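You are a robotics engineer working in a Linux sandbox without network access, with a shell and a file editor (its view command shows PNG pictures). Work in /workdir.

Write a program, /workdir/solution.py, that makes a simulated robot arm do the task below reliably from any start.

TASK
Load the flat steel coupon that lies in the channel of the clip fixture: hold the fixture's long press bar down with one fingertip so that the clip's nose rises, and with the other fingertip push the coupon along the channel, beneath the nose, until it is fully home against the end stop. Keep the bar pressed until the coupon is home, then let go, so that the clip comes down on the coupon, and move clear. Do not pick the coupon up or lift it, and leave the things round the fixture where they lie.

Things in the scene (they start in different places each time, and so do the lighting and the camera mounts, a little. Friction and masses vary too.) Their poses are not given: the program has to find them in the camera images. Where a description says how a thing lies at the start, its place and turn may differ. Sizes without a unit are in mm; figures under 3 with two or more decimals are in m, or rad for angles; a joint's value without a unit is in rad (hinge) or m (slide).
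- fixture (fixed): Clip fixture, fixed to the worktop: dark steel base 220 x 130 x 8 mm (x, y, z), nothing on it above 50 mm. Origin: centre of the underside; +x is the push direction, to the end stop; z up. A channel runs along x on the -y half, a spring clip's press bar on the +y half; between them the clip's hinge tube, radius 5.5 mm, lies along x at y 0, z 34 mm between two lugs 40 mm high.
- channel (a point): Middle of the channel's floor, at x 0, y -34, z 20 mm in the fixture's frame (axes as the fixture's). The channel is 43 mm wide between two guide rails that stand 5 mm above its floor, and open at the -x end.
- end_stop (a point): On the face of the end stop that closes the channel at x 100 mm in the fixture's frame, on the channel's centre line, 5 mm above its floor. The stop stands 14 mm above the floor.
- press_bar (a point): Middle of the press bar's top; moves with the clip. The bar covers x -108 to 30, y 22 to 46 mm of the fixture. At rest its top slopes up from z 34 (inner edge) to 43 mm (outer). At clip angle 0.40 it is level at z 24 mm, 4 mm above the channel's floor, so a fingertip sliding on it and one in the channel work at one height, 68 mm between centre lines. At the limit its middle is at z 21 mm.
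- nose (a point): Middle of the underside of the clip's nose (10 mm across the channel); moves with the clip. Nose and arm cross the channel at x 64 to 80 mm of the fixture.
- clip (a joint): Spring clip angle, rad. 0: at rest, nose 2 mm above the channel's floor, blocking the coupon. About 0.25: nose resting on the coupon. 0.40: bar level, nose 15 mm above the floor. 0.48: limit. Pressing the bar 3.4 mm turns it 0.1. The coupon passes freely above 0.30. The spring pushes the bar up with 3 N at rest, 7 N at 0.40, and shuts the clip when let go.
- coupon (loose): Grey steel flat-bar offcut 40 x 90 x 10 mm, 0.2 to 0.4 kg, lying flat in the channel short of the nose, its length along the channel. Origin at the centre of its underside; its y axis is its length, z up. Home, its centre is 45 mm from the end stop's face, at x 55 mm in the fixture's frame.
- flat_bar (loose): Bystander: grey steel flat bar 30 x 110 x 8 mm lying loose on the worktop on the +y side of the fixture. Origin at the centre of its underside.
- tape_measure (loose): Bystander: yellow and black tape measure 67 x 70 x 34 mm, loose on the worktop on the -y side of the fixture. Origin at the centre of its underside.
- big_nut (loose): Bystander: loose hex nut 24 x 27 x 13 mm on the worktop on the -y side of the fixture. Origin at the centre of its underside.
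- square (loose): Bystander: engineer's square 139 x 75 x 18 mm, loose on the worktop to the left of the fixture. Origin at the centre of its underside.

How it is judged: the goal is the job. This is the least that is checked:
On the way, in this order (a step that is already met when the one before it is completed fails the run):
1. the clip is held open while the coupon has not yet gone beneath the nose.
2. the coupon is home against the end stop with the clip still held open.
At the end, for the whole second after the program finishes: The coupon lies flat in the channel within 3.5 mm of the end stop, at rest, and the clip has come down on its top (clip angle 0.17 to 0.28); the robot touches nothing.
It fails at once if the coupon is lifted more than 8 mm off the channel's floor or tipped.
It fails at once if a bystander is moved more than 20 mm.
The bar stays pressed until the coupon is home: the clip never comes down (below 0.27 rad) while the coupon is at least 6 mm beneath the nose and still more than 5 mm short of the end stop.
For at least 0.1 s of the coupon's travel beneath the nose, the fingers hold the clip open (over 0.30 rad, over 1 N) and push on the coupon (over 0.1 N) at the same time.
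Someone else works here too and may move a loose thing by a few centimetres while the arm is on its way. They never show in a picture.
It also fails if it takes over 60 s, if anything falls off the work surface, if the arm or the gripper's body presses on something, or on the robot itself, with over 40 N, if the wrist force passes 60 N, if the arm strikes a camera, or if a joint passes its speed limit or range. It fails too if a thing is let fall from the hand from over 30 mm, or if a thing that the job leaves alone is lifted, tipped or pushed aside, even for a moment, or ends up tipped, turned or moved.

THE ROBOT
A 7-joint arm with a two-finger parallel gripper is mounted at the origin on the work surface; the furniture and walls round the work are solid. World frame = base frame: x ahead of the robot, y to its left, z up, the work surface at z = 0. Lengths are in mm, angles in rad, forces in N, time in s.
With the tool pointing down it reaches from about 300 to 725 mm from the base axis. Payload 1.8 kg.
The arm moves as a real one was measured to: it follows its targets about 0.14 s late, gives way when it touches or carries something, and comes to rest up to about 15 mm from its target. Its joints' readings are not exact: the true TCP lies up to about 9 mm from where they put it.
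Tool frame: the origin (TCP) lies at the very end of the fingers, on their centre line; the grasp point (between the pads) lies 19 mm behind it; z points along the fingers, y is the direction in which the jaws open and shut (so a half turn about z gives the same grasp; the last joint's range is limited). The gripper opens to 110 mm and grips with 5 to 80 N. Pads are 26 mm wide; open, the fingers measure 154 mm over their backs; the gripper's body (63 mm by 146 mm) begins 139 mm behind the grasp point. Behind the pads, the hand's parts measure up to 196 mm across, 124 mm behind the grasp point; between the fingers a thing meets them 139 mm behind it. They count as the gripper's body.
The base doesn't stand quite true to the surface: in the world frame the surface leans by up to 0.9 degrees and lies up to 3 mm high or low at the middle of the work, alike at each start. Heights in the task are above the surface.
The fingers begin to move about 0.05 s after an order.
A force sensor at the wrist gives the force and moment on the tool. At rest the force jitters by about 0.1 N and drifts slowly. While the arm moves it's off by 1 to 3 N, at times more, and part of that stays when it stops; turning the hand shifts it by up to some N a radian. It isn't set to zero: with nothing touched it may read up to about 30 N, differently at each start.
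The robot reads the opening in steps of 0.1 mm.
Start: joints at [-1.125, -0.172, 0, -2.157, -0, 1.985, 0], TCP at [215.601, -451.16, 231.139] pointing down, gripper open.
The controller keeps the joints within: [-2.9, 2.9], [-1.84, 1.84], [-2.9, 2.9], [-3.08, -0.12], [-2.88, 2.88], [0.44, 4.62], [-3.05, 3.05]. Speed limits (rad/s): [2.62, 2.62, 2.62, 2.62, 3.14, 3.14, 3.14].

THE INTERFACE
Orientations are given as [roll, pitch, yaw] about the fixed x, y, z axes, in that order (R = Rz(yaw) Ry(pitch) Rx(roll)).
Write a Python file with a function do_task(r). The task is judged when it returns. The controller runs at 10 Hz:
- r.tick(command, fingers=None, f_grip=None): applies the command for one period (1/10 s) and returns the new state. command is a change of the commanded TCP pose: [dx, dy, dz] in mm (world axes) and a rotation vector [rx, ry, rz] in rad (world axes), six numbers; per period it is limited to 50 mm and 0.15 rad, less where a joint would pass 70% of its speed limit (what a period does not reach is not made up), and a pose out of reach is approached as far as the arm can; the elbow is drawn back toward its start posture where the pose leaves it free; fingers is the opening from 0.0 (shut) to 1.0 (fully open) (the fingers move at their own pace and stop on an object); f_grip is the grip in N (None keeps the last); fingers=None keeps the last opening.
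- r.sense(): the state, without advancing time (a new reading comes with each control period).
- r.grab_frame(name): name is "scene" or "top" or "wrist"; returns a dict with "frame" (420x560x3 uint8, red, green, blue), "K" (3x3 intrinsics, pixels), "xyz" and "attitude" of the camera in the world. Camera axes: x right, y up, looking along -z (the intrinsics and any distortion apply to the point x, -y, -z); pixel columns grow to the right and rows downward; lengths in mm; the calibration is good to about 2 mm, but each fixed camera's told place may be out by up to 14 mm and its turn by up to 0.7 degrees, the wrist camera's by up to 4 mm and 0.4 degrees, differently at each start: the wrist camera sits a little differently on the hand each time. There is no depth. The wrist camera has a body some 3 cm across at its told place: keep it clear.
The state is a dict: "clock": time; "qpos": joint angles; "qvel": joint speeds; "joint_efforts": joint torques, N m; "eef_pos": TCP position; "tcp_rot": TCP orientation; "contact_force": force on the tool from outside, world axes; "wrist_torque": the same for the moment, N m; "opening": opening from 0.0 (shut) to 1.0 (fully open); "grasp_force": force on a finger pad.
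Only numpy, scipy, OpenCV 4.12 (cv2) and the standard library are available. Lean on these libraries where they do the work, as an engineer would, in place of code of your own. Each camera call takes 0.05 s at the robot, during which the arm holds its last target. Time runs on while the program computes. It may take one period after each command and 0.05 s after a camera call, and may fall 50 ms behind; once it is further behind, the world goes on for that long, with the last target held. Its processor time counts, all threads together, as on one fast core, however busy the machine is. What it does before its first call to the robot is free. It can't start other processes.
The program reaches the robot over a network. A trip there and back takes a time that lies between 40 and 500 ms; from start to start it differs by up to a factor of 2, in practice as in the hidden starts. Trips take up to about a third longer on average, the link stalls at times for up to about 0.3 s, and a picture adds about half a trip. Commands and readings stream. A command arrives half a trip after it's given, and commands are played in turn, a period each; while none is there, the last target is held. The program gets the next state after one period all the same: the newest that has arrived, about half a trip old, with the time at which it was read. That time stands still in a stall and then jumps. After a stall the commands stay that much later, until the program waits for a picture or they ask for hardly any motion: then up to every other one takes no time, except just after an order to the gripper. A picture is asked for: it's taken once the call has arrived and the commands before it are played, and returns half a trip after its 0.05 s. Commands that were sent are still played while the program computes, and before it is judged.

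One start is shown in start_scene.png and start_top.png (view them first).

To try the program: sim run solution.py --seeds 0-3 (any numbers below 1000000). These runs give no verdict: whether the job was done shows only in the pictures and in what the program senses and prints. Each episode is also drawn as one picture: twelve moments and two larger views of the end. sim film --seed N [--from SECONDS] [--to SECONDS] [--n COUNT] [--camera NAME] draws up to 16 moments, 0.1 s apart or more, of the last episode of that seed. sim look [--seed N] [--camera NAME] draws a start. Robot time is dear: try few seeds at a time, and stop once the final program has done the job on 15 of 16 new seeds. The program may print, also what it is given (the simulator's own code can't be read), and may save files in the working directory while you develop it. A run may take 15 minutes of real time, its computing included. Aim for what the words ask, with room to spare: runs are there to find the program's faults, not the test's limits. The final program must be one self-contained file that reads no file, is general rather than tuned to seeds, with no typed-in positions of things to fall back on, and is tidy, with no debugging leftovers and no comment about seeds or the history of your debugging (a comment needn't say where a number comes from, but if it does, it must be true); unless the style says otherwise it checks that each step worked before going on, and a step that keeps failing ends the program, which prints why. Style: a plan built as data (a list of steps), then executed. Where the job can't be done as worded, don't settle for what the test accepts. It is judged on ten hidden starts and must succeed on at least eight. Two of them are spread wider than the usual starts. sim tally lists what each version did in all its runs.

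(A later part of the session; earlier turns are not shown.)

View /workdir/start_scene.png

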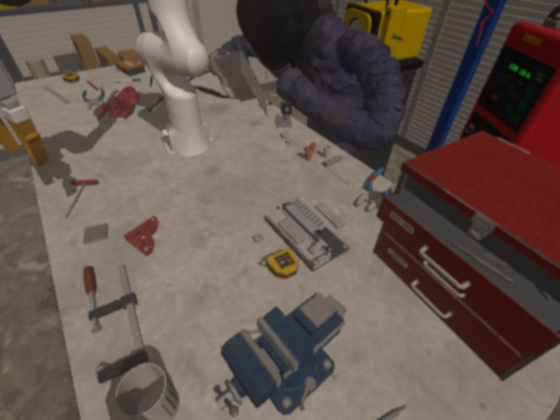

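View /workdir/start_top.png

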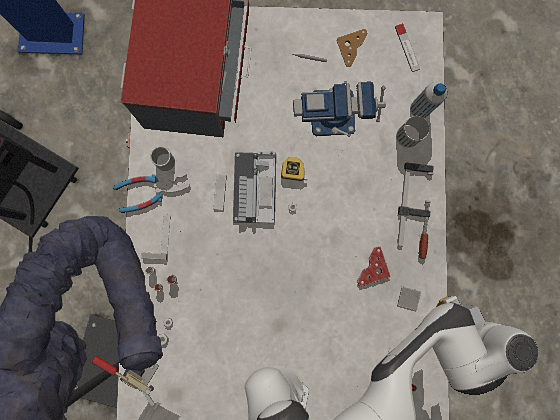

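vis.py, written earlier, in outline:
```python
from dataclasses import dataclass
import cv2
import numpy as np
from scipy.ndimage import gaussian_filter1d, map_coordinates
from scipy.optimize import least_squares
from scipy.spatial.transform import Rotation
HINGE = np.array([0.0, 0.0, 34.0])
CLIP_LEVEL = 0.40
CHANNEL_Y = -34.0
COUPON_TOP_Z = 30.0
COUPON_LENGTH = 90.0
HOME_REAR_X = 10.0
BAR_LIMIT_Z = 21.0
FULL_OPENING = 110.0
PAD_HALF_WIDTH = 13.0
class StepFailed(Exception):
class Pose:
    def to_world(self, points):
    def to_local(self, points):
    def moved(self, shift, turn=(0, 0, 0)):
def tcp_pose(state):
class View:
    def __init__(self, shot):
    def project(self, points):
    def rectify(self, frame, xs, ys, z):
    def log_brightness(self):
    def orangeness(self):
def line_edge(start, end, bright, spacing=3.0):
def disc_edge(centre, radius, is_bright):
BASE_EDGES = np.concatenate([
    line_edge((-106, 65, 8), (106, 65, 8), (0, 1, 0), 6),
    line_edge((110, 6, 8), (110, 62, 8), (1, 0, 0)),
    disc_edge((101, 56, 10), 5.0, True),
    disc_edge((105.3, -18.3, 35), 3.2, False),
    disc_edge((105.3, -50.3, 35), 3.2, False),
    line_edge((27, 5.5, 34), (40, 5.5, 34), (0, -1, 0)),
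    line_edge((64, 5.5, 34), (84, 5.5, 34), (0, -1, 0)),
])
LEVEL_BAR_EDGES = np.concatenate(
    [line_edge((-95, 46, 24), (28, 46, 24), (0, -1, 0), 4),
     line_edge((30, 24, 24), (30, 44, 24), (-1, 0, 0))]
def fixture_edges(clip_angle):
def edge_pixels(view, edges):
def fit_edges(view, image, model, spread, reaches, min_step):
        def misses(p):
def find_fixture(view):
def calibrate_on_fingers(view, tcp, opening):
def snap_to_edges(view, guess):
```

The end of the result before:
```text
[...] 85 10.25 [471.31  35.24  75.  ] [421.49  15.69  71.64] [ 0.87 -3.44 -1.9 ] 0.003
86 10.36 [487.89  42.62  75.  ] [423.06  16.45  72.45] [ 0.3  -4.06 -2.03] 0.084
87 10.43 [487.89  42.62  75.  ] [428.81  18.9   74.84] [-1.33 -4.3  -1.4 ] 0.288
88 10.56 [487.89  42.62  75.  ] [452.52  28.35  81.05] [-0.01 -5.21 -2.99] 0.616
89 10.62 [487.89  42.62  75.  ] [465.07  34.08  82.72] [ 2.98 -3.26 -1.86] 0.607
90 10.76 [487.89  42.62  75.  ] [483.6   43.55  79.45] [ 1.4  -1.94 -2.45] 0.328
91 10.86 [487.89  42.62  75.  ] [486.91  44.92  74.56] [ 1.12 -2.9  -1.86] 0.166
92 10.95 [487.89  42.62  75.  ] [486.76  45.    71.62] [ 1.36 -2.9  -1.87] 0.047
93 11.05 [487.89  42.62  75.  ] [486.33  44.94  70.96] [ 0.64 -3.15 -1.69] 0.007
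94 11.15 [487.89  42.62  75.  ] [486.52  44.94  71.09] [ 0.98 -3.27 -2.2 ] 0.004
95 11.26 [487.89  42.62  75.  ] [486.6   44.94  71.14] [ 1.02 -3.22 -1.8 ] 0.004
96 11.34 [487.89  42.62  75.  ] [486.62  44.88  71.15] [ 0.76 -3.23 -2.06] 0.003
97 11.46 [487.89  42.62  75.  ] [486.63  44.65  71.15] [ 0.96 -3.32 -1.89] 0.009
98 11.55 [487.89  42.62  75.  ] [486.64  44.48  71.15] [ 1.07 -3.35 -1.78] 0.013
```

```bash
cd /workdir; cat > ctl.py <<'E'


# ---------------------------------------------------------------- motion

DT = 0.1
LAG_TICKS = 6            # periods for a command to show in the readings
TRIM_GAIN = 0.12         # share of the tracking error taken out per period
TRIM_LIMIT = 20.0
TOOL_DOWN = Rotation.from_euler("x", np.pi)
ALL_AXES, NO_AXES = (1, 1, 1), (0, 0, 0)


class Arm:
    """Streams TCP goals to the robot, with a slow trim that takes out the arm's tracking error."""

    def __init__(self, robot):
        self.robot = robot
        self.state = robot.sense()
        self.goal = self.sent = tcp_pose(self.state)
        self.frame = Pose(np.zeros(3), Rotation.identity())   # goals, trims and readings are in this frame
        self.trim = np.zeros(3)
        self.turn_trim = np.zeros(3)
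        self.force_zero = np.zeros(3)
        self.opening = FULL_OPENING

    @property
    def position(self):
        return self.frame.to_local(self.state["eef_pos"])

    @property
    def target(self):
        return self.frame.to_local(self.goal.pos)

    @property
    def force(self):
        return self.frame.rot.inv().apply(self.state["contact_force"] - self.force_zero)

    def step(self, target=None, trimmed=NO_AXES):
        """One period towards `target`, trimming the chosen axes. True if a new reading came."""
        if target is not None:
            self.goal = Pose(self.frame.to_world(target), self.goal.rot)
        wanted = Pose(self.goal.pos + self.frame.rot.apply(self.trim),
                      Rotation.from_rotvec(self.turn_trim) * self.goal.rot)
        command = np.r_[wanted.pos - self.sent.pos, (wanted.rot * self.sent.rot.inv()).as_rotvec()]
        clock = self.state["clock"]
        self.state = self.robot.tick(command, fingers=self.opening / FULL_OPENING, f_grip=GRIP_FORCE)
        self.sent = wanted
        fresh = self.state["clock"] > clock
        if fresh and any(trimmed):
            error = (self.target - self.position) * trimmed
            turn_error = (self.goal.rot * tcp_pose(self.state).rot.inv()).as_rotvec()
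            self.trim = np.clip(self.trim + TRIM_GAIN * error, -TRIM_LIMIT, TRIM_LIMIT)
            self.turn_trim = np.clip(self.turn_trim + TRIM_GAIN / 2 * turn_error, -0.05, 0.05)
        return fresh

    def wait(self, readings=LAG_TICKS, trimmed=NO_AXES):
        while readings > 0:
            readings -= self.step(trimmed=trimmed)

    def move(self, target, speed, trimmed=NO_AXES):
        """Move smoothly to `target`, at `speed` mm/s on average, with the tool square to the frame."""
        start, shift = self.goal, self.frame.to_world(target) - self.goal.pos
        turn = (self.frame.rot * TOOL_DOWN * start.rot.inv()).as_rotvec()
        seconds = max(np.linalg.norm(shift) / speed, np.linalg.norm(turn) / 0.6, 0.4)
        for t in np.linspace(0, 1, int(seconds / DT) + 2)[1:]:
            share = t * t * (3 - 2 * t)
            self.goal = Pose(start.pos + share * shift, Rotation.from_rotvec(share * turn) * start.rot)
            self.step(trimmed=trimmed)
        self.wait(trimmed=trimmed)

    def settle(self, tolerance, timeout=3.0):
        """Trim until the TCP is at its goal; returns the distance left."""
        for _ in range(int(timeout / DT)):
            self.step(trimmed=ALL_AXES)
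            if np.linalg.norm(self.target - self.position) < tolerance:
                break
        return np.linalg.norm(self.target - self.position)

    def zero_force(self):
        readings = []
        for _ in range(4):
            self.wait(1)
            readings.append(self.state["contact_force"])
        self.force_zero = np.mean(readings, axis=0)

    def wrist_view(self):
        """A wrist picture, taken at rest, with the camera's place corrected on the fingertips."""
        view = View(self.robot.grab_frame("wrist"))
        self.state = self.robot.sense()
        share = calibrate_on_fingers(view, tcp_pose(self.state), self.state["opening"] * FULL_OPENING)
        if share < 0.5:
            raise StepFailed(f"fingertips not recognised in the wrist picture (match {share:.2f})")
        return view
E
cat > x1.py <<'E'
GRIP_FORCE=60
def do_task(r):
    arm=Arm(r)
    arm.frame,sc=find_fixture(View(r.grab_frame('top'))); print(sc)
    arm.move((-45,-12,200),200); arm.move((-45,-12,135),100)
    arm.frame,sh=fit_fixture(arm.wrist_view(),arm.frame); print(arm.frame.pos,arm.frame.rot.as_euler('xyz'),sh)
    arm.opening=65
    arm.move((-102,0,52),70); print(arm.settle(1)); arm.zero_force()
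    def pr(n): print(n,'%.1f'%arm.state['clock'],arm.target.round(1),arm.trim.round(1),arm.position.round(1),arm.force.round(1),(arm.frame.rot.inv()*tcp_pose(arm.state).rot*TOOL_DOWN).as_rotvec().round(3),round(arm.state['opening']*110,1))
    z=52
    while z>5 and arm.force[2]<15:
        z-=1.2 if z>30 else .6; arm.step((-102,0,z),(1,1,0)); pr('d')
    for _ in range(6): arm.step(); pr('w')
    zl=arm.position[2]; r.grab_frame('wrist')
    arm.trim[2]+=z-(zl+1.5)+2; z=zl+1.5
    for _ in range(15): arm.step((-102,0,z),(0,1,1)); pr('u')
    x=-102
    while x<15 and arm.force[0]>-22:
        x+=2 if x<-15 else .8; arm.step((x,0,z),(0,1,1)); pr('p')
    for _ in range(6): arm.step(); pr('w')
    r.grab_frame('wrist')
    arm.move((arm.position[0]-8,0,z),15,(0,1,1)); pr('b')
    arm.move(arm.target+[0,0,30],25); pr('l')
    arm.opening=110
    arm.move((-45,-12,135),80); arm.wrist_view()
E
cat > rec.py <<'E'

_inner=do_task
def do_task(r):
    import pickle
    rec=dict(fr=[],log=[])
    class W:
        def sense(s): return r.sense()
        def tick(s,c,**k):
            st=r.tick(c,**k); rec['log'].append((np.array(c),st)); return st
        def grab_frame(s,n):
            f=r.grab_frame(n); rec['fr'].append((n,f,r.sense())); return f
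    try: _inner(W())
    finally:
        name='data/r_%d.pkl'%abs(rec['fr'][0][1]['xyz'][0]*1000); print(name)
        pickle.dump(rec,open(name,'wb'))
E
cat vis.py ctl.py x1.py rec.py > p2.py; sim run p2.py --seeds 5
```

```text
seed 5: ran (35.82 s, 0.23 s of it while the program computed)
  peaks (forces smoothed over 0.04 s; joint_speed as a share of its limit): {'wrist_N': 14.74, 'joint_speed': 0.15}
  printed:
    0.9253196716308594
    [ 5.84886831e+02  8.62856736e+00 -4.16806333e-01] [-0.01164894 -0.0123353  -0.19844666] 0.9629629629629629
    0.9420786554852706
    d 10.0 [-102.     0.    50.8] [ 0.5 -1.9 -1.7] [-101.6   -0.2   52. ] [ 0.  0. -0.] [0.004 0.004 0.003] 65.0
    d 10.1 [-102.     0.    49.6] [ 0.5 -1.8 -1.7] [-101.7   -0.2   51.9] [0.1 0.1 0.1] [0.003 0.004 0.003] 65.0
    d 10.2 [-102.    -0.    48.4] [ 0.4 -1.8 -1.7] [-101.7   -0.2   51.9] [ 0.  -0.  -0.4] [0.003 0.003 0.002] 65.0
    d 10.3 [-102.     0.    47.2] [ 0.4 -1.8 -1.7] [-101.7   -0.2   51.9] [-0.1 -0.  -0.3] [0.003 0.003 0.002] 65.0
    d 10.4 [-102.    0.   46.] [ 0.4 -1.8 -1.7] [-101.7   -0.3   51.8] [ 0.   0.1 -0.1] [0.003 0.003 0.002] 65.0
    d 10.5 [-102.     0.    44.8] [ 0.3 -1.7 -1.7] [-101.7   -0.3   51.4] [-0.1  0.5  0.1] [0.003 0.002 0.002] 65.0
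    d 10.6 [-102.     0.    43.6] [ 0.3 -1.7 -1.7] [-101.8   -0.4   50.7] [-0.2  0.  -0.3] [0.003 0.002 0.002] 65.0
    d 10.7 [-102.     0.    42.4] [ 0.3 -1.6 -1.7] [-102.    -0.4   49.2] [-0.4 -0.3 -0. ] [0.003 0.002 0.002] 65.0
    d 10.8 [-102.     0.    41.2] [ 0.3 -1.6 -1.7] [-102.1   -0.4   47.9] [ 0.2  0.1 -0.1] [0.002 0.002 0.002] 65.0
    d 10.9 [-102.    0.   40.] [ 0.3 -1.5 -1.7] [-102.1   -0.3   46.6] [-0.3 -0.3 -0.2] [0.002 0.002 0.002] 65.0
    d 11.0 [-102.     0.    38.8] [ 0.3 -1.5 -1.7] [-102.1   -0.3   45.2] [0.  0.1 0. ] [0.002 0.001 0.001] 65.0
    d 11.1 [-102.     0.    37.6] [ 0.3 -1.5 -1.7] [-102.1   -0.3   44. ] [ 0.   0.3 -0.3] [0.002 0.001 0.001] 65.0
    d 11.2 [-102.     0.    36.4] [ 0.3 -1.5 -1.7] [-102.1   -0.2   43.1] [-0.1  0.2 -0.3] [0.002 0.001 0.001] 65.0
    d 11.2 [-102.    -0.    35.2] [ 0.4 -1.4 -1.7] [-102.1   -0.2   42.3] [-0.6  0.1  1.6] [0.002 0.001 0.001] 65.0
    d 11.4 [-102.    0.   34.] [ 0.4 -1.4 -1.7] [-1.02e+02 -1.00e-01  4.21e+01] [-0.7 -0.2  2.5] [0.001 0.001 0.001] 65.0
    d 11.5 [-102.     0.    32.8] [ 0.4 -1.4 -1.7] [-1.02e+02 -1.00e-01  4.20e+01] [-1.  -0.3  2.3] [0.001 0.    0.002] 65.0
    d 11.6 [-102.     0.    31.6] [ 0.4 -1.4 -1.7] [-1.02e+02 -1.00e-01  4.17e+01] [-0.7  0.   2.8] [ 0.001 -0.     0.002] 65.0
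    d 11.7 [-102.     0.    30.4] [ 0.4 -1.4 -1.7] [-102.    -0.    41.1] [-0.8 -0.5  3.1] [ 0.001 -0.001  0.001] 65.0
    d 11.8 [-102.     0.    29.2] [ 0.4 -1.4 -1.7] [-1.02e+02  1.00e-01  4.02e+01] [-1.6 -0.5  3.2] [ 0.001 -0.001  0.001] 65.0
    d 11.9 [-102.     0.    28.6] [ 0.4 -1.4 -1.7] [-102.     0.2   39.1] [-1.1 -0.8  3.3] [ 0.001 -0.002  0.001] 65.0
    d 12.0 [-102.   -0.   28.] [ 0.4 -1.5 -1.7] [-102.     0.2   38.3] [-1.1 -0.2  3.6] [ 0.001 -0.002  0.001] 65.0
    d 12.1 [-102.     0.    27.4] [ 0.4 -1.5 -1.7] [-102.     0.2   37.3] [-1.2 -0.1  4. ] [ 0.001 -0.002  0.001] 65.0
    d 12.2 [-102.     0.    26.8] [ 0.4 -1.5 -1.7] [-102.     0.2   36.7] [-1.2 -0.4  4.2] [ 0.001 -0.002  0.001] 65.0
    d 12.3 [-102.     0.    26.2] [ 0.4 -1.5 -1.7] [-102.     0.2   35.8] [-1.2 -0.3  4.1] [ 0.001 -0.002  0.001] 65.0
    d 12.4 [-102.     0.    25.6] [ 0.4 -1.6 -1.7] [-102.     0.2   35.2] [-1.3 -0.6  4.6] [ 0.001 -0.002  0.001] 65.0
    d 12.5 [-102.   -0.   25.] [ 0.4 -1.6 -1.7] [-102.     0.2   34.8] [-1.5 -0.3  4.4] [ 0.001 -0.002  0.001] 65.0
    d 12.5 [-102.     0.    24.4] [ 0.4 -1.6 -1.7] [-102.     0.2   34.6] [-1.4 -0.5  4.3] [ 0.001 -0.002  0.001] 65.0
    d 12.7 [-102.     0.    23.8] [ 0.4 -1.6 -1.7] [-102.     0.2   34.1] [-1.7 -0.9  4.8] [ 0.001 -0.002  0.001] 65.0
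    d 12.8 [-102.     0.    23.2] [ 0.4 -1.7 -1.7] [-1.02e+02  1.00e-01  3.36e+01] [-1.5 -0.5  5.1] [ 0.001 -0.002  0.001] 65.0
    d 12.9 [-102.     0.    22.6] [ 0.4 -1.7 -1.7] [-1.02e+02  1.00e-01  3.32e+01] [-2.  -0.4  4.9] [ 0.001 -0.002  0.001] 65.0
    d 13.0 [-102.    0.   22.] [ 0.4 -1.7 -1.7] [-1.02e+02  1.00e-01  3.29e+01] [-1.8 -0.6  5.1] [ 0.001 -0.002  0.001] 65.0
    d 13.1 [-102.     0.    21.4] [ 0.4 -1.7 -1.7] [-102.     0.    32.5] [-1.8 -0.6  5.3] [ 0.001 -0.002  0.001] 65.0
    d 13.2 [-102.     0.    20.8] [ 0.4 -1.7 -1.7] [-102.    -0.    31.9] [-2.  -0.5  5.2] [ 0.001 -0.002  0.001] 65.0
    d 13.3 [-102.     0.    20.2] [ 0.4 -1.7 -1.7] [-1.02e+02 -1.00e-01  3.15e+01] [-2.  -0.5  5.5] [ 0.001 -0.002  0.001] 65.0
    d 13.4 [-102.     0.    19.6] [ 0.4 -1.6 -1.7] [-1.02e+02 -1.00e-01  3.11e+01] [-2.  -0.9  5.7] [ 0.001 -0.001  0.001] 65.0
    d 13.5 [-102.    0.   19.] [ 0.4 -1.6 -1.7] [-102.    -0.2   30.7] [-1.9 -0.7  5.9] [ 0.    -0.001  0.001] 65.0
    d 13.6 [-102.     0.    18.4] [ 0.4 -1.6 -1.7] [-102.    -0.3   30.2] [-2.2 -0.5  6. ] [ 0.    -0.001  0.001] 65.0
    d 13.7 [-102.     0.    17.8] [ 0.4 -1.6 -1.7] [-102.    -0.3   29.9] [-2.1 -1.   5.9] [ 0.    -0.001  0.001] 65.0
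    d 13.8 [-102.     0.    17.2] [ 0.3 -1.5 -1.7] [-102.    -0.4   29.6] [-2.1 -0.9  6.1] [ 0.    -0.001  0.001] 65.0
    d 13.9 [-102.     0.    16.6] [ 0.3 -1.5 -1.7] [-102.    -0.4   29. ] [-2.  -0.6  6.3] [ 0.    -0.001  0.001] 65.0
    d 14.0 [-102.    0.   16.] [ 0.3 -1.4 -1.7] [-102.    -0.5   28.7] [-2.1 -0.8  6.7] [ 0.    -0.001  0.001] 65.0
    d 14.1 [-102.     0.    15.4] [ 0.3 -1.3 -1.7] [-102.    -0.6   28.3] [-2.3 -1.   6.5] [ 0.    -0.001  0.001] 65.0
    d 14.2 [-102.    -0.    14.8] [ 0.3 -1.2 -1.7] [-101.9   -0.7   27.9] [-2.5 -0.8  7. ] [-0.    -0.001  0.001] 65.0
    d 14.3 [-102.     0.    14.2] [ 0.3 -1.2 -1.7] [-101.9   -0.7   27.4] [-2.1 -1.   7.1] [-0.    -0.001  0.   ] 65.0
    d 14.4 [-102.     0.    13.6] [ 0.3 -1.1 -1.7] [-101.9   -0.8   27.2] [-2.2 -1.1  7. ] [-0.    -0.001  0.   ] 65.0
    d 14.5 [-102.    0.   13.] [ 0.3 -1.  -1.7] [-101.9   -0.9   26.8] [-2.3 -1.3  7.2] [-0.    -0.001  0.   ] 65.0
    d 14.6 [-102.     0.    12.4] [ 0.3 -0.8 -1.7] [-101.9   -1.    26.3] [-2.4 -1.1  7.6] [-0.    -0.001  0.   ] 65.0
    d 14.7 [-102.     0.    11.8] [ 0.3 -0.7 -1.7] [-101.9   -1.    26. ] [-2.5 -1.4  7.7] [-0.001 -0.001  0.   ] 65.0
    d 14.8 [-102.     0.    11.2] [ 0.3 -0.6 -1.7] [-101.9   -1.2   25.5] [-2.6 -1.6  7.9] [-0.001 -0.001  0.   ] 65.0
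    d 14.9 [-102.    -0.    10.6] [ 0.2 -0.4 -1.7] [-101.9   -1.2   25.2] [-2.5 -1.8  8.3] [-0.001 -0.001  0.   ] 65.0
    d 15.0 [-102.    0.   10.] [ 0.2 -0.3 -1.7] [-101.9   -1.3   24.8] [-2.6 -1.3  8.5] [-0.001 -0.001  0.   ] 65.0
    d 15.0 [-102.     0.     9.4] [ 0.2 -0.1 -1.7] [-101.9   -1.4   24.7] [-2.9 -1.3  8.4] [-0.001 -0.001  0.   ] 65.0
    d 15.2 [-102.     0.     8.8] [ 0.2  0.1 -1.7] [-101.8   -1.4   24.4] [-3.2 -1.7  9.6] [-0.001 -0.001  0.   ] 65.0
    d 15.3 [-102.     0.     8.2] [ 0.2  0.2 -1.7] [-101.8   -1.4   24.4] [-3.3 -1.9  9.5] [-0.001 -0.001  0.   ] 65.0
    d 15.4 [-102.    -0.     7.6] [ 0.1  0.4 -1.7] [-101.8   -1.4   24.4] [-3.1 -2.   9.8] [-0.001 -0.001  0.   ] 65.0
    d 15.5 [-102.   -0.    7.] [ 0.1  0.6 -1.7] [-101.8   -1.4   24.3] [-3.4 -2.  10.4] [-0.001 -0.002  0.   ] 65.0
    d 15.6 [-102.     0.     6.4] [ 0.1  0.7 -1.7] [-101.8   -1.3   24.3] [-3.5 -1.9 10.5] [-0.001 -0.002  0.   ] 65.0
    d 15.7 [-102.     0.     5.8] [ 0.1  0.9 -1.7] [-101.8   -1.3   24.2] [-3.4 -2.4 11.1] [-0.001 -0.002  0.   ] 65.0
    d 15.8 [-102.     0.     5.2] [ 0.   1.  -1.7] [-101.8   -1.3   24.2] [-3.5 -2.4 11.4] [-0.001 -0.002  0.   ] 65.0
    d 15.9 [-102.    -0.     4.6] [ 0.   1.2 -1.7] [-101.8   -1.3   24.1] [-3.8 -2.7 11.8] [-0.001 -0.002  0.   ] 65.0
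    w 16.0 [-102.    -0.     4.6] [ 0.   1.2 -1.7] [-101.7   -1.3   24.1] [-3.9 -2.7 12.4] [-0.001 -0.002  0.001] 65.0
    w 16.1 [-102.    -0.     4.6] [ 0.   1.2 -1.7] [-101.7   -1.3   24. ] [-3.8 -2.6 12.8] [-0.001 -0.003  0.001] 65.0
    w 16.2 [-102.    -0.     4.6] [ 0.   1.2 -1.7] [-101.7   -1.3   24. ] [-4.2 -2.8 12.9] [-0.001 -0.003  0.001] 65.0
    w 16.2 [-102.    -0.     4.6] [ 0.   1.2 -1.7] [-101.7   -1.2   24. ] [-4.3 -2.6 13.3] [-0.001 -0.003  0.001] 65.0
    w 16.4 [-102.    -0.     4.6] [ 0.   1.2 -1.7] [-101.7   -1.2   23.9] [-4.2 -3.  13.5] [-0.001 -0.003  0.001] 65.0
    w 16.5 [-102.    -0.     4.6] [ 0.   1.2 -1.7] [-101.7   -1.2   23.9] [-4.1 -3.  13.7] [-0.001 -0.003  0.001] 65.0
    u 17.2 [-102.     0.    25.4] [  0.    1.3 -20. ] [-101.7   -1.2   23.9] [-4.1 -3.  13.7] [-0.001 -0.003  0.001] 65.0
    u 17.3 [-102.     0.    25.4] [  0.    1.5 -19.8] [-101.7   -1.2   23.9] [-4.1 -2.7 13.5] [-0.001 -0.003  0.001] 65.0
    u 17.4 [-102.     0.    25.4] [  0.    1.6 -19.6] [-101.7   -1.2   23.9] [-4.2 -2.9 13.8] [-0.001 -0.003  0.001] 65.0
    u 17.5 [-102.     0.    25.4] [  0.    1.8 -19.5] [-101.7   -1.2   23.9] [-4.4 -2.9 13.5] [-0.001 -0.003  0.001] 65.0
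    u 17.6 [-102.     0.    25.4] [  0.    1.9 -19.3] [-101.7   -1.2   23.9] [-4.3 -2.9 13.4] [-0.001 -0.003  0.001] 65.0
    u 17.6 [-102.     0.    25.4] [  0.    2.1 -19.1] [-101.7   -1.2   23.9] [-4.3 -3.  13.7] [-0.001 -0.003  0.001] 65.0
    u 17.8 [-102.     0.    25.4] [  0.    2.2 -18.9] [-101.7   -1.2   23.9] [-4.  -3.  13.3] [-0.001 -0.003  0.001] 65.0
    u 17.8 [-102.     0.    25.4] [  0.    2.4 -18.7] [-101.7   -1.2   23.9] [-4.1 -3.2 13.7] [-0.001 -0.003  0.001] 65.0
    u 18.0 [-102.     0.    25.4] [  0.    2.5 -18.6] [-101.7   -1.2   23.9] [-4.2 -3.1 13.4] [-0.001 -0.003  0.001] 65.0
    u 18.1 [-102.     0.    25.4] [  0.    2.7 -18.4] [-101.7   -1.2   23.9] [-4.2 -3.1 13.7] [-0.001 -0.003  0.001] 65.0
    u 18.2 [-102.     0.    25.4] [  0.    2.8 -18.2] [-101.7   -1.2   23.9] [-4.2 -3.3 13.6] [-0.001 -0.003  0.001] 65.0
    u 18.2 [-102.     0.    25.4] [  0.    2.9 -18. ] [-101.7   -1.2   23.9] [-4.3 -3.4 13.6] [-0.001 -0.003  0.001] 65.0
    u 18.4 [-102.     0.    25.4] [  0.    3.1 -17.8] [-101.7   -1.2   23.9] [-4.2 -3.3 13.4] [-0.001 -0.003  0.001] 65.0
    u 18.4 [-102.     0.    25.4] [  0.    3.2 -17.7] [-101.7   -1.2   23.9] [-4.  -3.3 13.8] [-0.001 -0.003  0.001] 65.0
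    u 18.6 [-102.     0.    25.4] [  0.    3.4 -17.5] [-101.7   -1.2   23.9] [-3.9 -3.4 13.7] [-0.001 -0.003  0.001] 65.0
    p 18.7 [-100.    -0.    25.4] [  0.    3.5 -17.3] [-101.7   -1.1   23.9] [-4.1 -3.6 13.6] [-0.001 -0.003  0.001] 65.0
    p 18.8 [-98.   -0.   25.4] [  0.    3.6 -17.1] [-101.7   -1.1   23.9] [-4.4 -3.5 13.9] [-0.001 -0.003  0.001] 65.0
    p 18.9 [-96.    0.   25.4] [  0.    3.8 -16.9] [-101.7   -1.1   23.9] [-3.8 -3.6 13.6] [-0.001 -0.003  0.   ] 65.0
    p 18.9 [-94.   -0.   25.4] [  0.    3.9 -16.8] [-101.7   -1.1   23.9] [-4.1 -3.5 13.6] [-0.001 -0.003  0.   ] 65.0
    p 19.1 [-92.    0.   25.4] [  0.    4.  -16.6] [-101.7   -1.1   23.9] [-4.1 -3.4 13.5] [-0.001 -0.003  0.   ] 65.0
    p 19.1 [-90.    0.   25.4] [  0.    4.2 -16.4] [-101.7   -1.1   23.9] [-4.4 -3.2 13.5] [-0.001 -0.003  0.   ] 65.0
    p 19.2 [-88.    0.   25.4] [  0.    4.3 -16.2] [-101.6   -1.1   24. ] [-4.7 -3.  13.1] [-0.001 -0.003  0.   ] 65.0
    p 19.4 [-86.    0.   25.4] [  0.    4.4 -16.1] [-101.3   -0.9   24.2] [-4.4 -2.6 11.6] [-0.001 -0.004  0.   ] 65.0
    p 19.5 [-84.    0.   25.4] [  0.    4.5 -16. ] [-100.9   -0.7   24.2] [-5.4 -2.4 11.6] [-0.001 -0.004  0.001] 65.0
    p 19.6 [-82.    0.   25.4] [  0.    4.6 -15.8] [-100.6   -0.6   24.2] [-5.7 -2.6 12.1] [-0.001 -0.003  0.001] 65.0
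    p 19.7 [-80.    0.   25.4] [  0.    4.6 -15.7] [-100.3   -0.4   24.3] [-6.1 -2.2 11.6] [-0.002 -0.     0.001] 65.0
    p 19.8 [-78.    0.   25.4] [  0.    4.7 -15.5] [-99.7  -0.2  24.3] [-5.9 -2.3 11.9] [-0.003  0.001  0.001] 65.0
    p 19.9 [-76.    0.   25.4] [  0.    4.6 -15.4] [-97.8   0.5  24.4] [-6.1 -1.7 11.7] [-0.003  0.002  0.002] 65.0
    p 19.9 [-74.   -0.   25.4] [  0.    4.5 -15.3] [-96.3   1.1  24.3] [-6.3 -2.2 11.8] [-0.003  0.002  0.002] 65.0
    p 20.0 [-72.    0.   25.4] [  0.    4.3 -15.1] [-95.6   1.3  24.4] [-6.6 -2.2 11.7] [-0.003  0.003  0.002] 65.0
    p 20.1 [-70.   -0.   25.4] [  0.    4.1 -15. ] [-93.1   2.1  24.4] [-6.2 -1.4 11.1] [-0.003  0.003  0.002] 65.0
    p 20.3 [-68.    0.   25.4] [  0.    3.8 -14.9] [-90.9   2.7  24.4] [-6.3 -1.2 11. ] [-0.004  0.004  0.002] 65.0
    p 20.4 [-66.   -0.   25.4] [  0.    3.4 -14.8] [-88.9   3.2  24.3] [-5.7 -1.4 10.9] [-0.003  0.003  0.002] 65.0
    p 20.4 [-64.    0.   25.4] [  0.    2.9 -14.6] [-87.3   3.6  24.2] [-6.8 -0.8 11.6] [-0.004  0.004  0.002] 65.0
    p 20.6 [-62.   -0.   25.4] [  0.    2.5 -14.5] [-85.1   4.   24.4] [-5.8 -0.7 10.7] [-0.003  0.003  0.002] 65.0
    p 20.6 [-60.    0.   25.4] [  0.    1.9 -14.3] [-83.2   4.3  24.2] [-6.4 -1.  11. ] [-0.003  0.003  0.001] 65.0
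    p 20.8 [-58.    0.   25.4] [  0.    1.4 -14.2] [-81.1   4.6  24.3] [-5.5 -0.4  9. ] [-0.003  0.003  0.001] 65.0
    p 20.8 [-56.    0.   25.4] [  0.    0.8 -14.1] [-79.3   4.8  24.2] [-5.9  0.1 10.2] [-0.003  0.002  0.   ] 65.0
    p 21.0 [-54.   -0.   25.4] [  0.    0.2 -13.9] [-77.2   5.   24.3] [-5.8 -0.2 10.6] [-0.004  0.002 -0.   ] 65.0
    p 21.1 [-52.    0.   25.4] [  0.   -0.4 -13.8] [-75.1   5.   24.2] [-6.   0.3 10.4] [-0.003  0.001 -0.001] 65.0
    p 21.1 [-50.   -0.   25.4] [  0.   -1.  -13.6] [-73.5   5.1  24.2] [-6.   0.3 10.8] [-0.003  0.001 -0.002] 65.0
    p 21.2 [-48.    0.   25.4] [  0.   -1.6 -13.5] [-71.3   5.1  24.3] [-5.   0.9 10. ] [-0.003  0.    -0.003] 65.0
    p 21.4 [-46.    0.   25.4] [  0.   -2.2 -13.4] [-70.    5.   24.1] [-6.9  1.8 11.3] [-0.004  0.001 -0.004] 65.0
    p 21.5 [-44.   -0.   25.4] [  0.   -2.8 -13.2] [-69.7   4.9  24.3] [-6.7  1.2  9.7] [-0.005  0.005 -0.004] 65.0
    p 21.6 [-42.    0.   25.4] [  0.   -3.4 -13.1] [-68.3   4.8  24.3] [-7.1  1.5 10.3] [-0.005  0.005 -0.005] 65.0
    p 21.6 [-40.    0.   25.4] [  0.   -3.9 -12.9] [-66.5   4.7  24.3] [-6.6  1.   9.4] [-0.005  0.004 -0.006] 65.0
    p 21.7 [-38.    0.   25.4] [  0.   -4.5 -12.8] [-64.4   4.4  24.3] [-6.6  1.   9.5] [-0.005  0.003 -0.007] 65.0
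    p 21.9 [-36.   -0.   25.4] [  0.   -5.  -12.7] [-61.7   4.1  24.3] [-6.   1.6  9.1] [-0.006  0.003 -0.009] 65.0
    p 21.9 [-34.    0.   25.4] [  0.   -5.4 -12.5] [-59.9   3.9  24.3] [-6.1  1.   9.2] [-0.006  0.002 -0.01 ] 65.0
    p 22.1 [-32.   -0.   25.4] [  0.   -5.9 -12.4] [-57.9   3.6  24.4] [-6.1  1.4  9.4] [-0.006  0.002 -0.01 ] 65.0
    p 22.2 [-30.    0.   25.4] [  0.   -6.3 -12.3] [-55.4   3.2  24.4] [-6.   1.8  8.9] [-0.006  0.001 -0.01 ] 65.0
    p 22.3 [-28.   -0.   25.4] [  0.   -6.6 -12.2] [-53.6   3.   24.5] [-6.3  2.   9.5] [-0.006  0.001 -0.009] 65.0
    p 22.4 [-26.    0.   25.4] [  0.   -7.  -12.1] [-51.6   2.8  24.5] [-6.4  2.1  9.1] [-0.007  0.    -0.009] 65.0
    p 22.4 [-24.   -0.   25.4] [  0.   -7.3 -12. ] [-50.2   2.6  24.5] [-6.1  1.9  9. ] [-0.007  0.    -0.008] 65.0
    p 22.6 [-22.    0.   25.4] [  0.   -7.5 -11.9] [-47.2   2.1  24.5] [-5.8  1.3  8.5] [-0.007 -0.    -0.007] 65.0
    p 22.7 [-20.   -0.   25.4] [  0.   -7.7 -11.8] [-45.3   1.8  24.6] [-6.   2.   8.5] [-0.007 -0.001 -0.006] 65.0
    p 22.8 [-18.    0.   25.4] [  0.   -7.9 -11.7] [-43.    1.4  24.6] [-5.6  2.1  8.5] [-0.007 -0.001 -0.005] 65.0
    p 22.9 [-16.   -0.   25.4] [  0.   -8.  -11.6] [-40.8   1.   24.6] [-6.   1.5  8.3] [-0.007 -0.002 -0.005] 65.0
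    p 22.9 [-14.    0.   25.4] [  0.   -8.1 -11.5] [-39.1   0.6  24.6] [-6.1  2.3  7.9] [-0.007 -0.002 -0.004] 65.0
    p 23.0 [-13.2   0.   25.4] [  0.   -8.1 -11.4] [-38.    0.4  24.6] [-5.7  2.   7.7] [-0.007 -0.002 -0.004] 65.0
    p 23.2 [-12.4  -0.   25.4] [  0.   -8.1 -11.3] [-34.8  -0.2  24.7] [-6.5  1.7  7.7] [-0.007 -0.002 -0.003] 65.0
    p 23.3 [-11.6  -0.   25.4] [  0.   -8.1 -11.2] [-32.8  -0.6  24.7] [-6.4  1.7  7.9] [-0.006 -0.001 -0.003] 65.0
    p 23.4 [-10.8  -0.   25.4] [  0.   -8.  -11.1] [-30.9  -0.9  24.7] [-5.9  1.5  8. ] [-0.006 -0.001 -0.003] 65.0
    p 23.4 [-10.    0.   25.4] [  0.   -7.8 -11. ] [-29.3  -1.1  24.7] [-5.   1.5  7.8] [-0.006 -0.001 -0.003] 65.0
    p 23.6 [-9.2  0.  25.4] [  0.   -7.6 -10.9] [-27.6  -1.4  24.7] [-6.1  1.6  7.8] [-0.006 -0.001 -0.003] 65.0
    p 23.7 [-8.4  0.  25.4] [  0.   -7.5 -10.8] [-26.8  -1.5  24.7] [-6.   1.7  7.7] [-0.006  0.    -0.002] 65.0
    p 23.8 [-7.6 -0.  25.4] [  0.   -7.3 -10.7] [-26.3  -1.6  24.7] [-6.   1.4  7.6] [-0.006  0.001 -0.002] 65.0
    p 23.9 [-6.8 -0.  25.4] [  0.   -7.1 -10.6] [-25.7  -1.7  24.7] [-6.1  1.5  7.7] [-0.005  0.001 -0.002] 65.0
    p 23.9 [-6.   0.  25.4] [  0.   -6.9 -10.6] [-25.2  -1.7  24.7] [-5.9  1.4  7.6] [-0.005  0.001 -0.002] 65.0
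    p 24.1 [-5.2  0.  25.4] [  0.   -6.6 -10.5] [-24.1  -1.9  24.7] [-5.5  1.5  7.5] [-0.005  0.001 -0.002] 65.0
    p 24.1 [-4.4 -0.  25.4] [  0.   -6.4 -10.4] [-23.1  -2.   24.7] [-5.7  0.7  7.4] [-0.005  0.001 -0.002] 65.0
    p 24.2 [-3.6 -0.  25.4] [  0.   -6.2 -10.3] [-22.3  -2.1  24.7] [-5.9  1.2  7.4] [-0.005  0.001 -0.002] 65.0
    p 24.4 [-2.8 -0.  25.4] [  0.   -5.9 -10.2] [-21.1  -2.1  24.7] [-5.8  1.2  7.3] [-0.005  0.001 -0.002] 65.0
    p 24.5 [-2.   0.  25.4] [  0.   -5.6 -10.1] [-20.4  -2.2  24.7] [-5.6  1.3  7.2] [-0.005  0.001 -0.002] 65.0
    p 24.5 [-1.2  0.  25.4] [  0.   -5.4 -10. ] [-20.   -2.2  24.7] [-5.7  1.2  7.3] [-0.005  0.001 -0.001] 65.0
    p 24.7 [-0.4  0.  25.4] [  0.   -5.1 -10. ] [-19.2  -2.2  24.7] [-5.8  1.1  7.3] [-0.005  0.002 -0.001] 65.0
    p 24.8 [ 0.4 -0.  25.4] [ 0.  -4.8 -9.9] [-18.4  -2.2  24.8] [-5.5  1.   6.9] [-0.005  0.002 -0.001] 65.0
    p 24.8 [ 1.2 -0.  25.4] [ 0.  -4.6 -9.8] [-17.6  -2.2  24.8] [-5.4  0.7  7.2] [-0.005  0.001 -0.001] 65.0
    p 24.9 [ 2.  -0.  25.4] [ 0.  -4.3 -9.7] [-16.5  -2.3  24.8] [-5.2  1.   7.5] [-0.005  0.001 -0.001] 65.0
    p 25.1 [ 2.8  0.  25.4] [ 0.  -4.  -9.7] [-15.6  -2.3  24.9] [-5.5  1.2  7.2] [-0.005  0.001 -0.001] 65.0
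    p 25.2 [ 3.6  0.  25.4] [ 0.  -3.8 -9.6] [-15.   -2.3  24.9] [-5.3  0.3  7. ] [-0.005  0.002 -0.001] 65.0
    p 25.3 [ 4.4 -0.  25.4] [ 0.  -3.5 -9.5] [-14.4  -2.2  24.9] [-5.3  0.6  7.1] [-0.005  0.002 -0.001] 65.0
    p 25.4 [ 5.2 -0.  25.4] [ 0.  -3.2 -9.5] [-13.4  -2.2  25. ] [-5.1  0.7  7.2] [-0.005  0.001 -0.001] 65.0
    p 25.5 [ 6.  -0.  25.4] [ 0.  -3.  -9.4] [-12.3  -2.2  25.1] [-5.3  0.6  7.1] [-0.005  0.001 -0.001] 65.0
    p 25.6 [ 6.8  0.  25.4] [ 0.  -2.7 -9.4] [-11.4  -2.2  25.2] [-5.2  0.6  7.3] [-0.005  0.001 -0.001] 65.0
    p 25.6 [ 7.6  0.  25.4] [ 0.  -2.4 -9.4] [-10.6  -2.2  25.2] [-5.1  0.4  7. ] [-0.005  0.001 -0.001] 65.0
    p 25.8 [ 8.4 -0.  25.4] [ 0.  -2.2 -9.4] [-9.8 -2.1 25.2] [-5.4  0.2  7.5] [-0.005  0.001 -0.001] 65.0
    p 25.9 [ 9.2 -0.  25.4] [ 0.  -1.9 -9.3] [-9.3 -2.1 25.2] [-5.4  0.1  7.5] [-0.005  0.001 -0.001] 65.0
    p 25.9 [10.  -0.  25.4] [ 0.  -1.7 -9.3] [-8.7 -2.  25.3] [-5.6 -0.2  7.3] [-0.005  0.001 -0.001] 65.0
    p 26.1 [10.8  0.  25.4] [ 0.  -1.5 -9.3] [-7.5 -1.9 25.4] [-5.5 -0.3  7.5] [-0.005  0.001 -0.001] 65.0
    p 26.2 [11.6  0.  25.4] [ 0.  -1.2 -9.3] [-6.6 -1.9 25.4] [-5.9  0.1  7.4] [-0.005  0.001 -0.001] 65.0
    p 26.3 [12.4 -0.  25.4] [ 0.  -1.  -9.3] [-5.7 -1.8 25.4] [-5.4 -0.   7.1] [-0.005  0.001 -0.001] 65.0
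    p 26.4 [13.2 -0.  25.4] [ 0.  -0.8 -9.3] [-4.9 -1.7 25.4] [-5.2  0.3  7. ] [-0.005  0.001 -0.001] 65.0
    p 26.4 [14.  -0.  25.4] [ 0.  -0.6 -9.3] [-4.3 -1.7 25.4] [-5.3 -0.2  6.7] [-0.005  0.001 -0.001] 65.0
    p 26.5 [14.8  0.  25.4] [ 0.  -0.4 -9.3] [-3.4 -1.6 25.4] [-4.9 -0.1  7.1] [-0.004  0.    -0.001] 65.0
    p 26.7 [15.6  0.  25.4] [ 0.  -0.2 -9.3] [-2.4 -1.5 25.4] [-5.1  0.1  7.4] [-0.004  0.    -0.001] 65.0
    w 26.8 [15.6  0.  25.4] [ 0.  -0.2 -9.3] [-1.8 -1.4 25.4] [-5.7 -0.4  7.5] [-0.004  0.001 -0.001] 65.0
    w 26.8 [15.6  0.  25.4] [ 0.  -0.2 -9.3] [-1.8 -1.4 25.4] [-5.8 -0.3  7.6] [-0.004  0.002 -0.001] 65.0
    w 26.9 [15.6  0.  25.4] [ 0.  -0.2 -9.3] [-1.7 -1.4 25.4] [-6.1 -0.4  7.4] [-0.005  0.004 -0.001] 65.0
    w 27.1 [15.6  0.  25.4] [ 0.  -0.2 -9.3] [-1.7 -1.4 25.4] [-6.1 -0.7  7.5] [-0.005  0.006 -0.001] 65.0
    w 27.2 [15.6  0.  25.4] [ 0.  -0.2 -9.3] [-1.7 -1.4 25.4] [-6.5 -0.7  8. ] [-0.005  0.007 -0.001] 65.0
    w 27.2 [15.6  0.  25.4] [ 0.  -0.2 -9.3] [-1.7 -1.4 25.4] [-6.5 -0.6  7.8] [-0.005  0.007 -0.001] 65.0
    b 30.2 [-9.7  0.  25.4] [ 0.   3.4 -7.9] [-2.4 -1.2 24.2] [-1.7 -3.2  8.9] [ 0.    -0.012 -0.001] 65.0
    l 32.0 [-9.7  0.  55.4] [ 0.   3.4 -7.9] [-2.7  1.1 39.2] [ 0.2 -0.3  0.1] [ 0.003 -0.017  0.002] 65.0
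    data/r_352417.pkl
seed 5 drawn, picture: /workdir/pics/film_3_5.png
1 run
```

View /workdir/pics/film_3_5.png

```bash
cd /workdir; cat > t2.py <<'E'
from vis import *
import pickle,sys
d=pickle.load(open(sys.argv[1],'rb'))
g,sc=find_fixture(View(d['fr'][0][1])); ims=[];P=None
for n,f,s in d['fr'][1:]:
    v=View(f); tcp=tcp_pose(s); sh=calibrate_on_fingers(v,tcp,110*s['opening'])
    print('cal',sh,tcp.rot.inv().apply(v.camera.pos-f['xyz']).round(2))
    p,sh=fit_fixture(v,g); print('  ',p.pos.round(2),p.rot.as_euler('xyz').round(4),sh)
    P=P or p
    a=cv2.resize(f['frame'][...,::-1],None,fx=3,fy=3,interpolation=cv2.INTER_CUBIC)
    pts=list(P.to_world(fixture_edges(0 if len(ims)==0 else .25 if len(ims)==3 else .46)[:,0]))+[tcp.to_world((x,y*55*s['opening'],z)) for x in (-13,13) for y in (-1,1) for z in range(0,-70,-5)]
    for u in v.project(np.array(pts)): cv2.circle(a,tuple(np.rint((u+.5)*3-.5).astype(int)),1,(0,0,255),-1)
    ims.append(a[:950,400:1250])
cv2.imwrite('/tmp/a.png',np.vstack([np.hstack(ims[:2]),np.hstack(ims[2:4])]))
E
python t2.py data/r_352417.pkl
```

View /tmp/a.png

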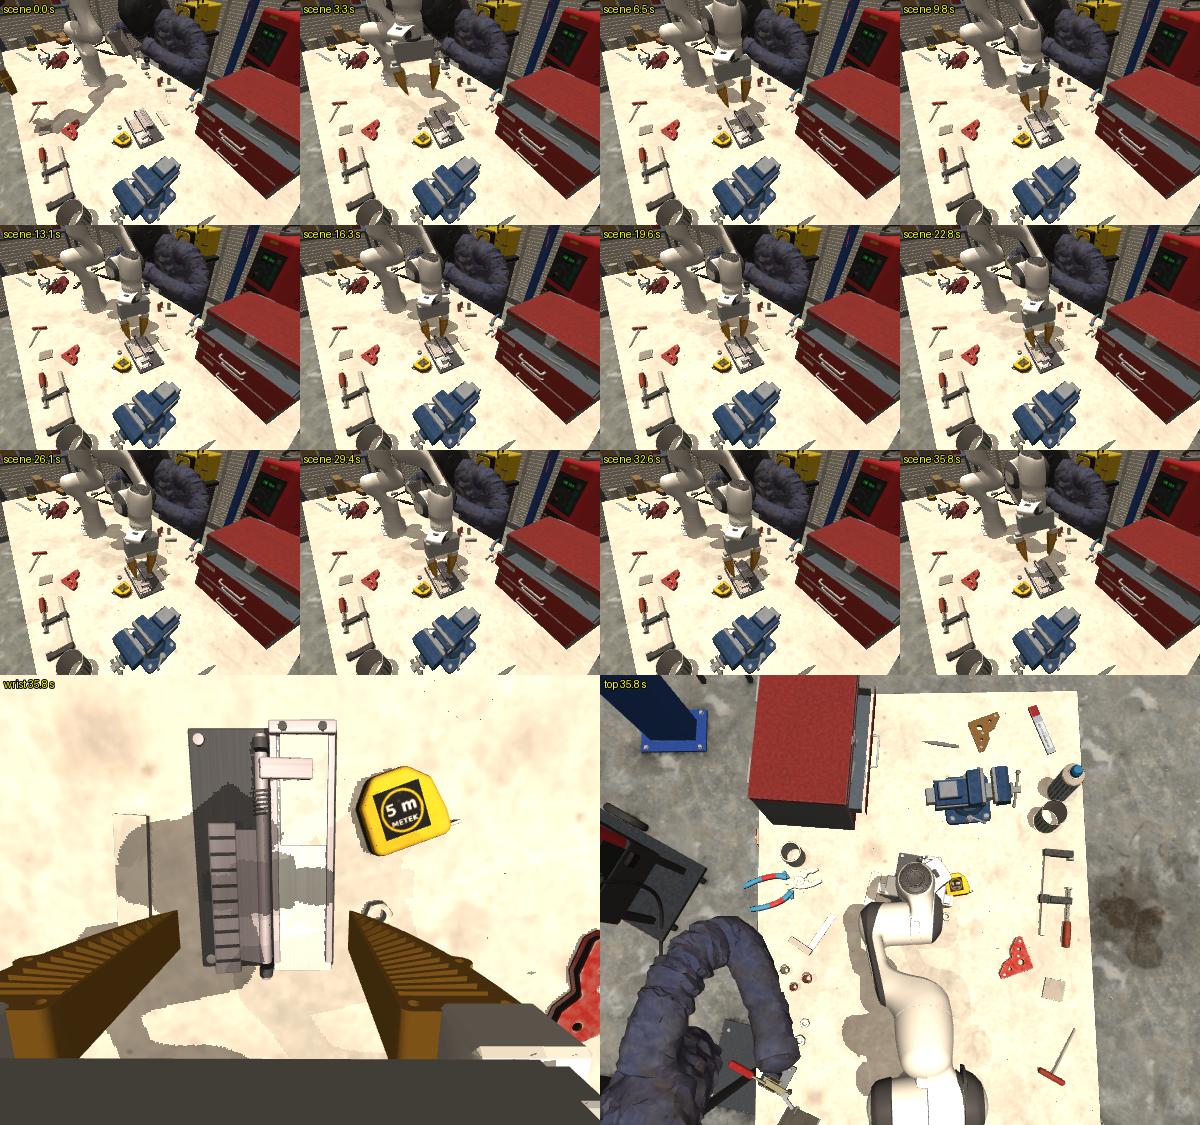

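```text
cal 1.0 [-3.15 -1.57  1.64]
   [ 5.8489e+02  8.6300e+00 -4.2000e-01] [-0.0116 -0.0123 -0.1984] 0.9629629629629629
cal 1.0 [-3.13 -1.56  2.25]
   [597.09   3.63 -20.  ] [-0.0138  0.054  -0.168 ] 0.42386831275720166
cal 1.0 [-3.12 -1.61  1.68]
   [586.46   6.77 -12.77] [ 0.0126 -0.041  -0.1828] 0.4444444444444444
cal 1.0 [-3.12 -1.6   1.55]
   [586.44  10.42  -8.4 ] [ 0.0447 -0.0306 -0.1974] 0.9012345679012346
```

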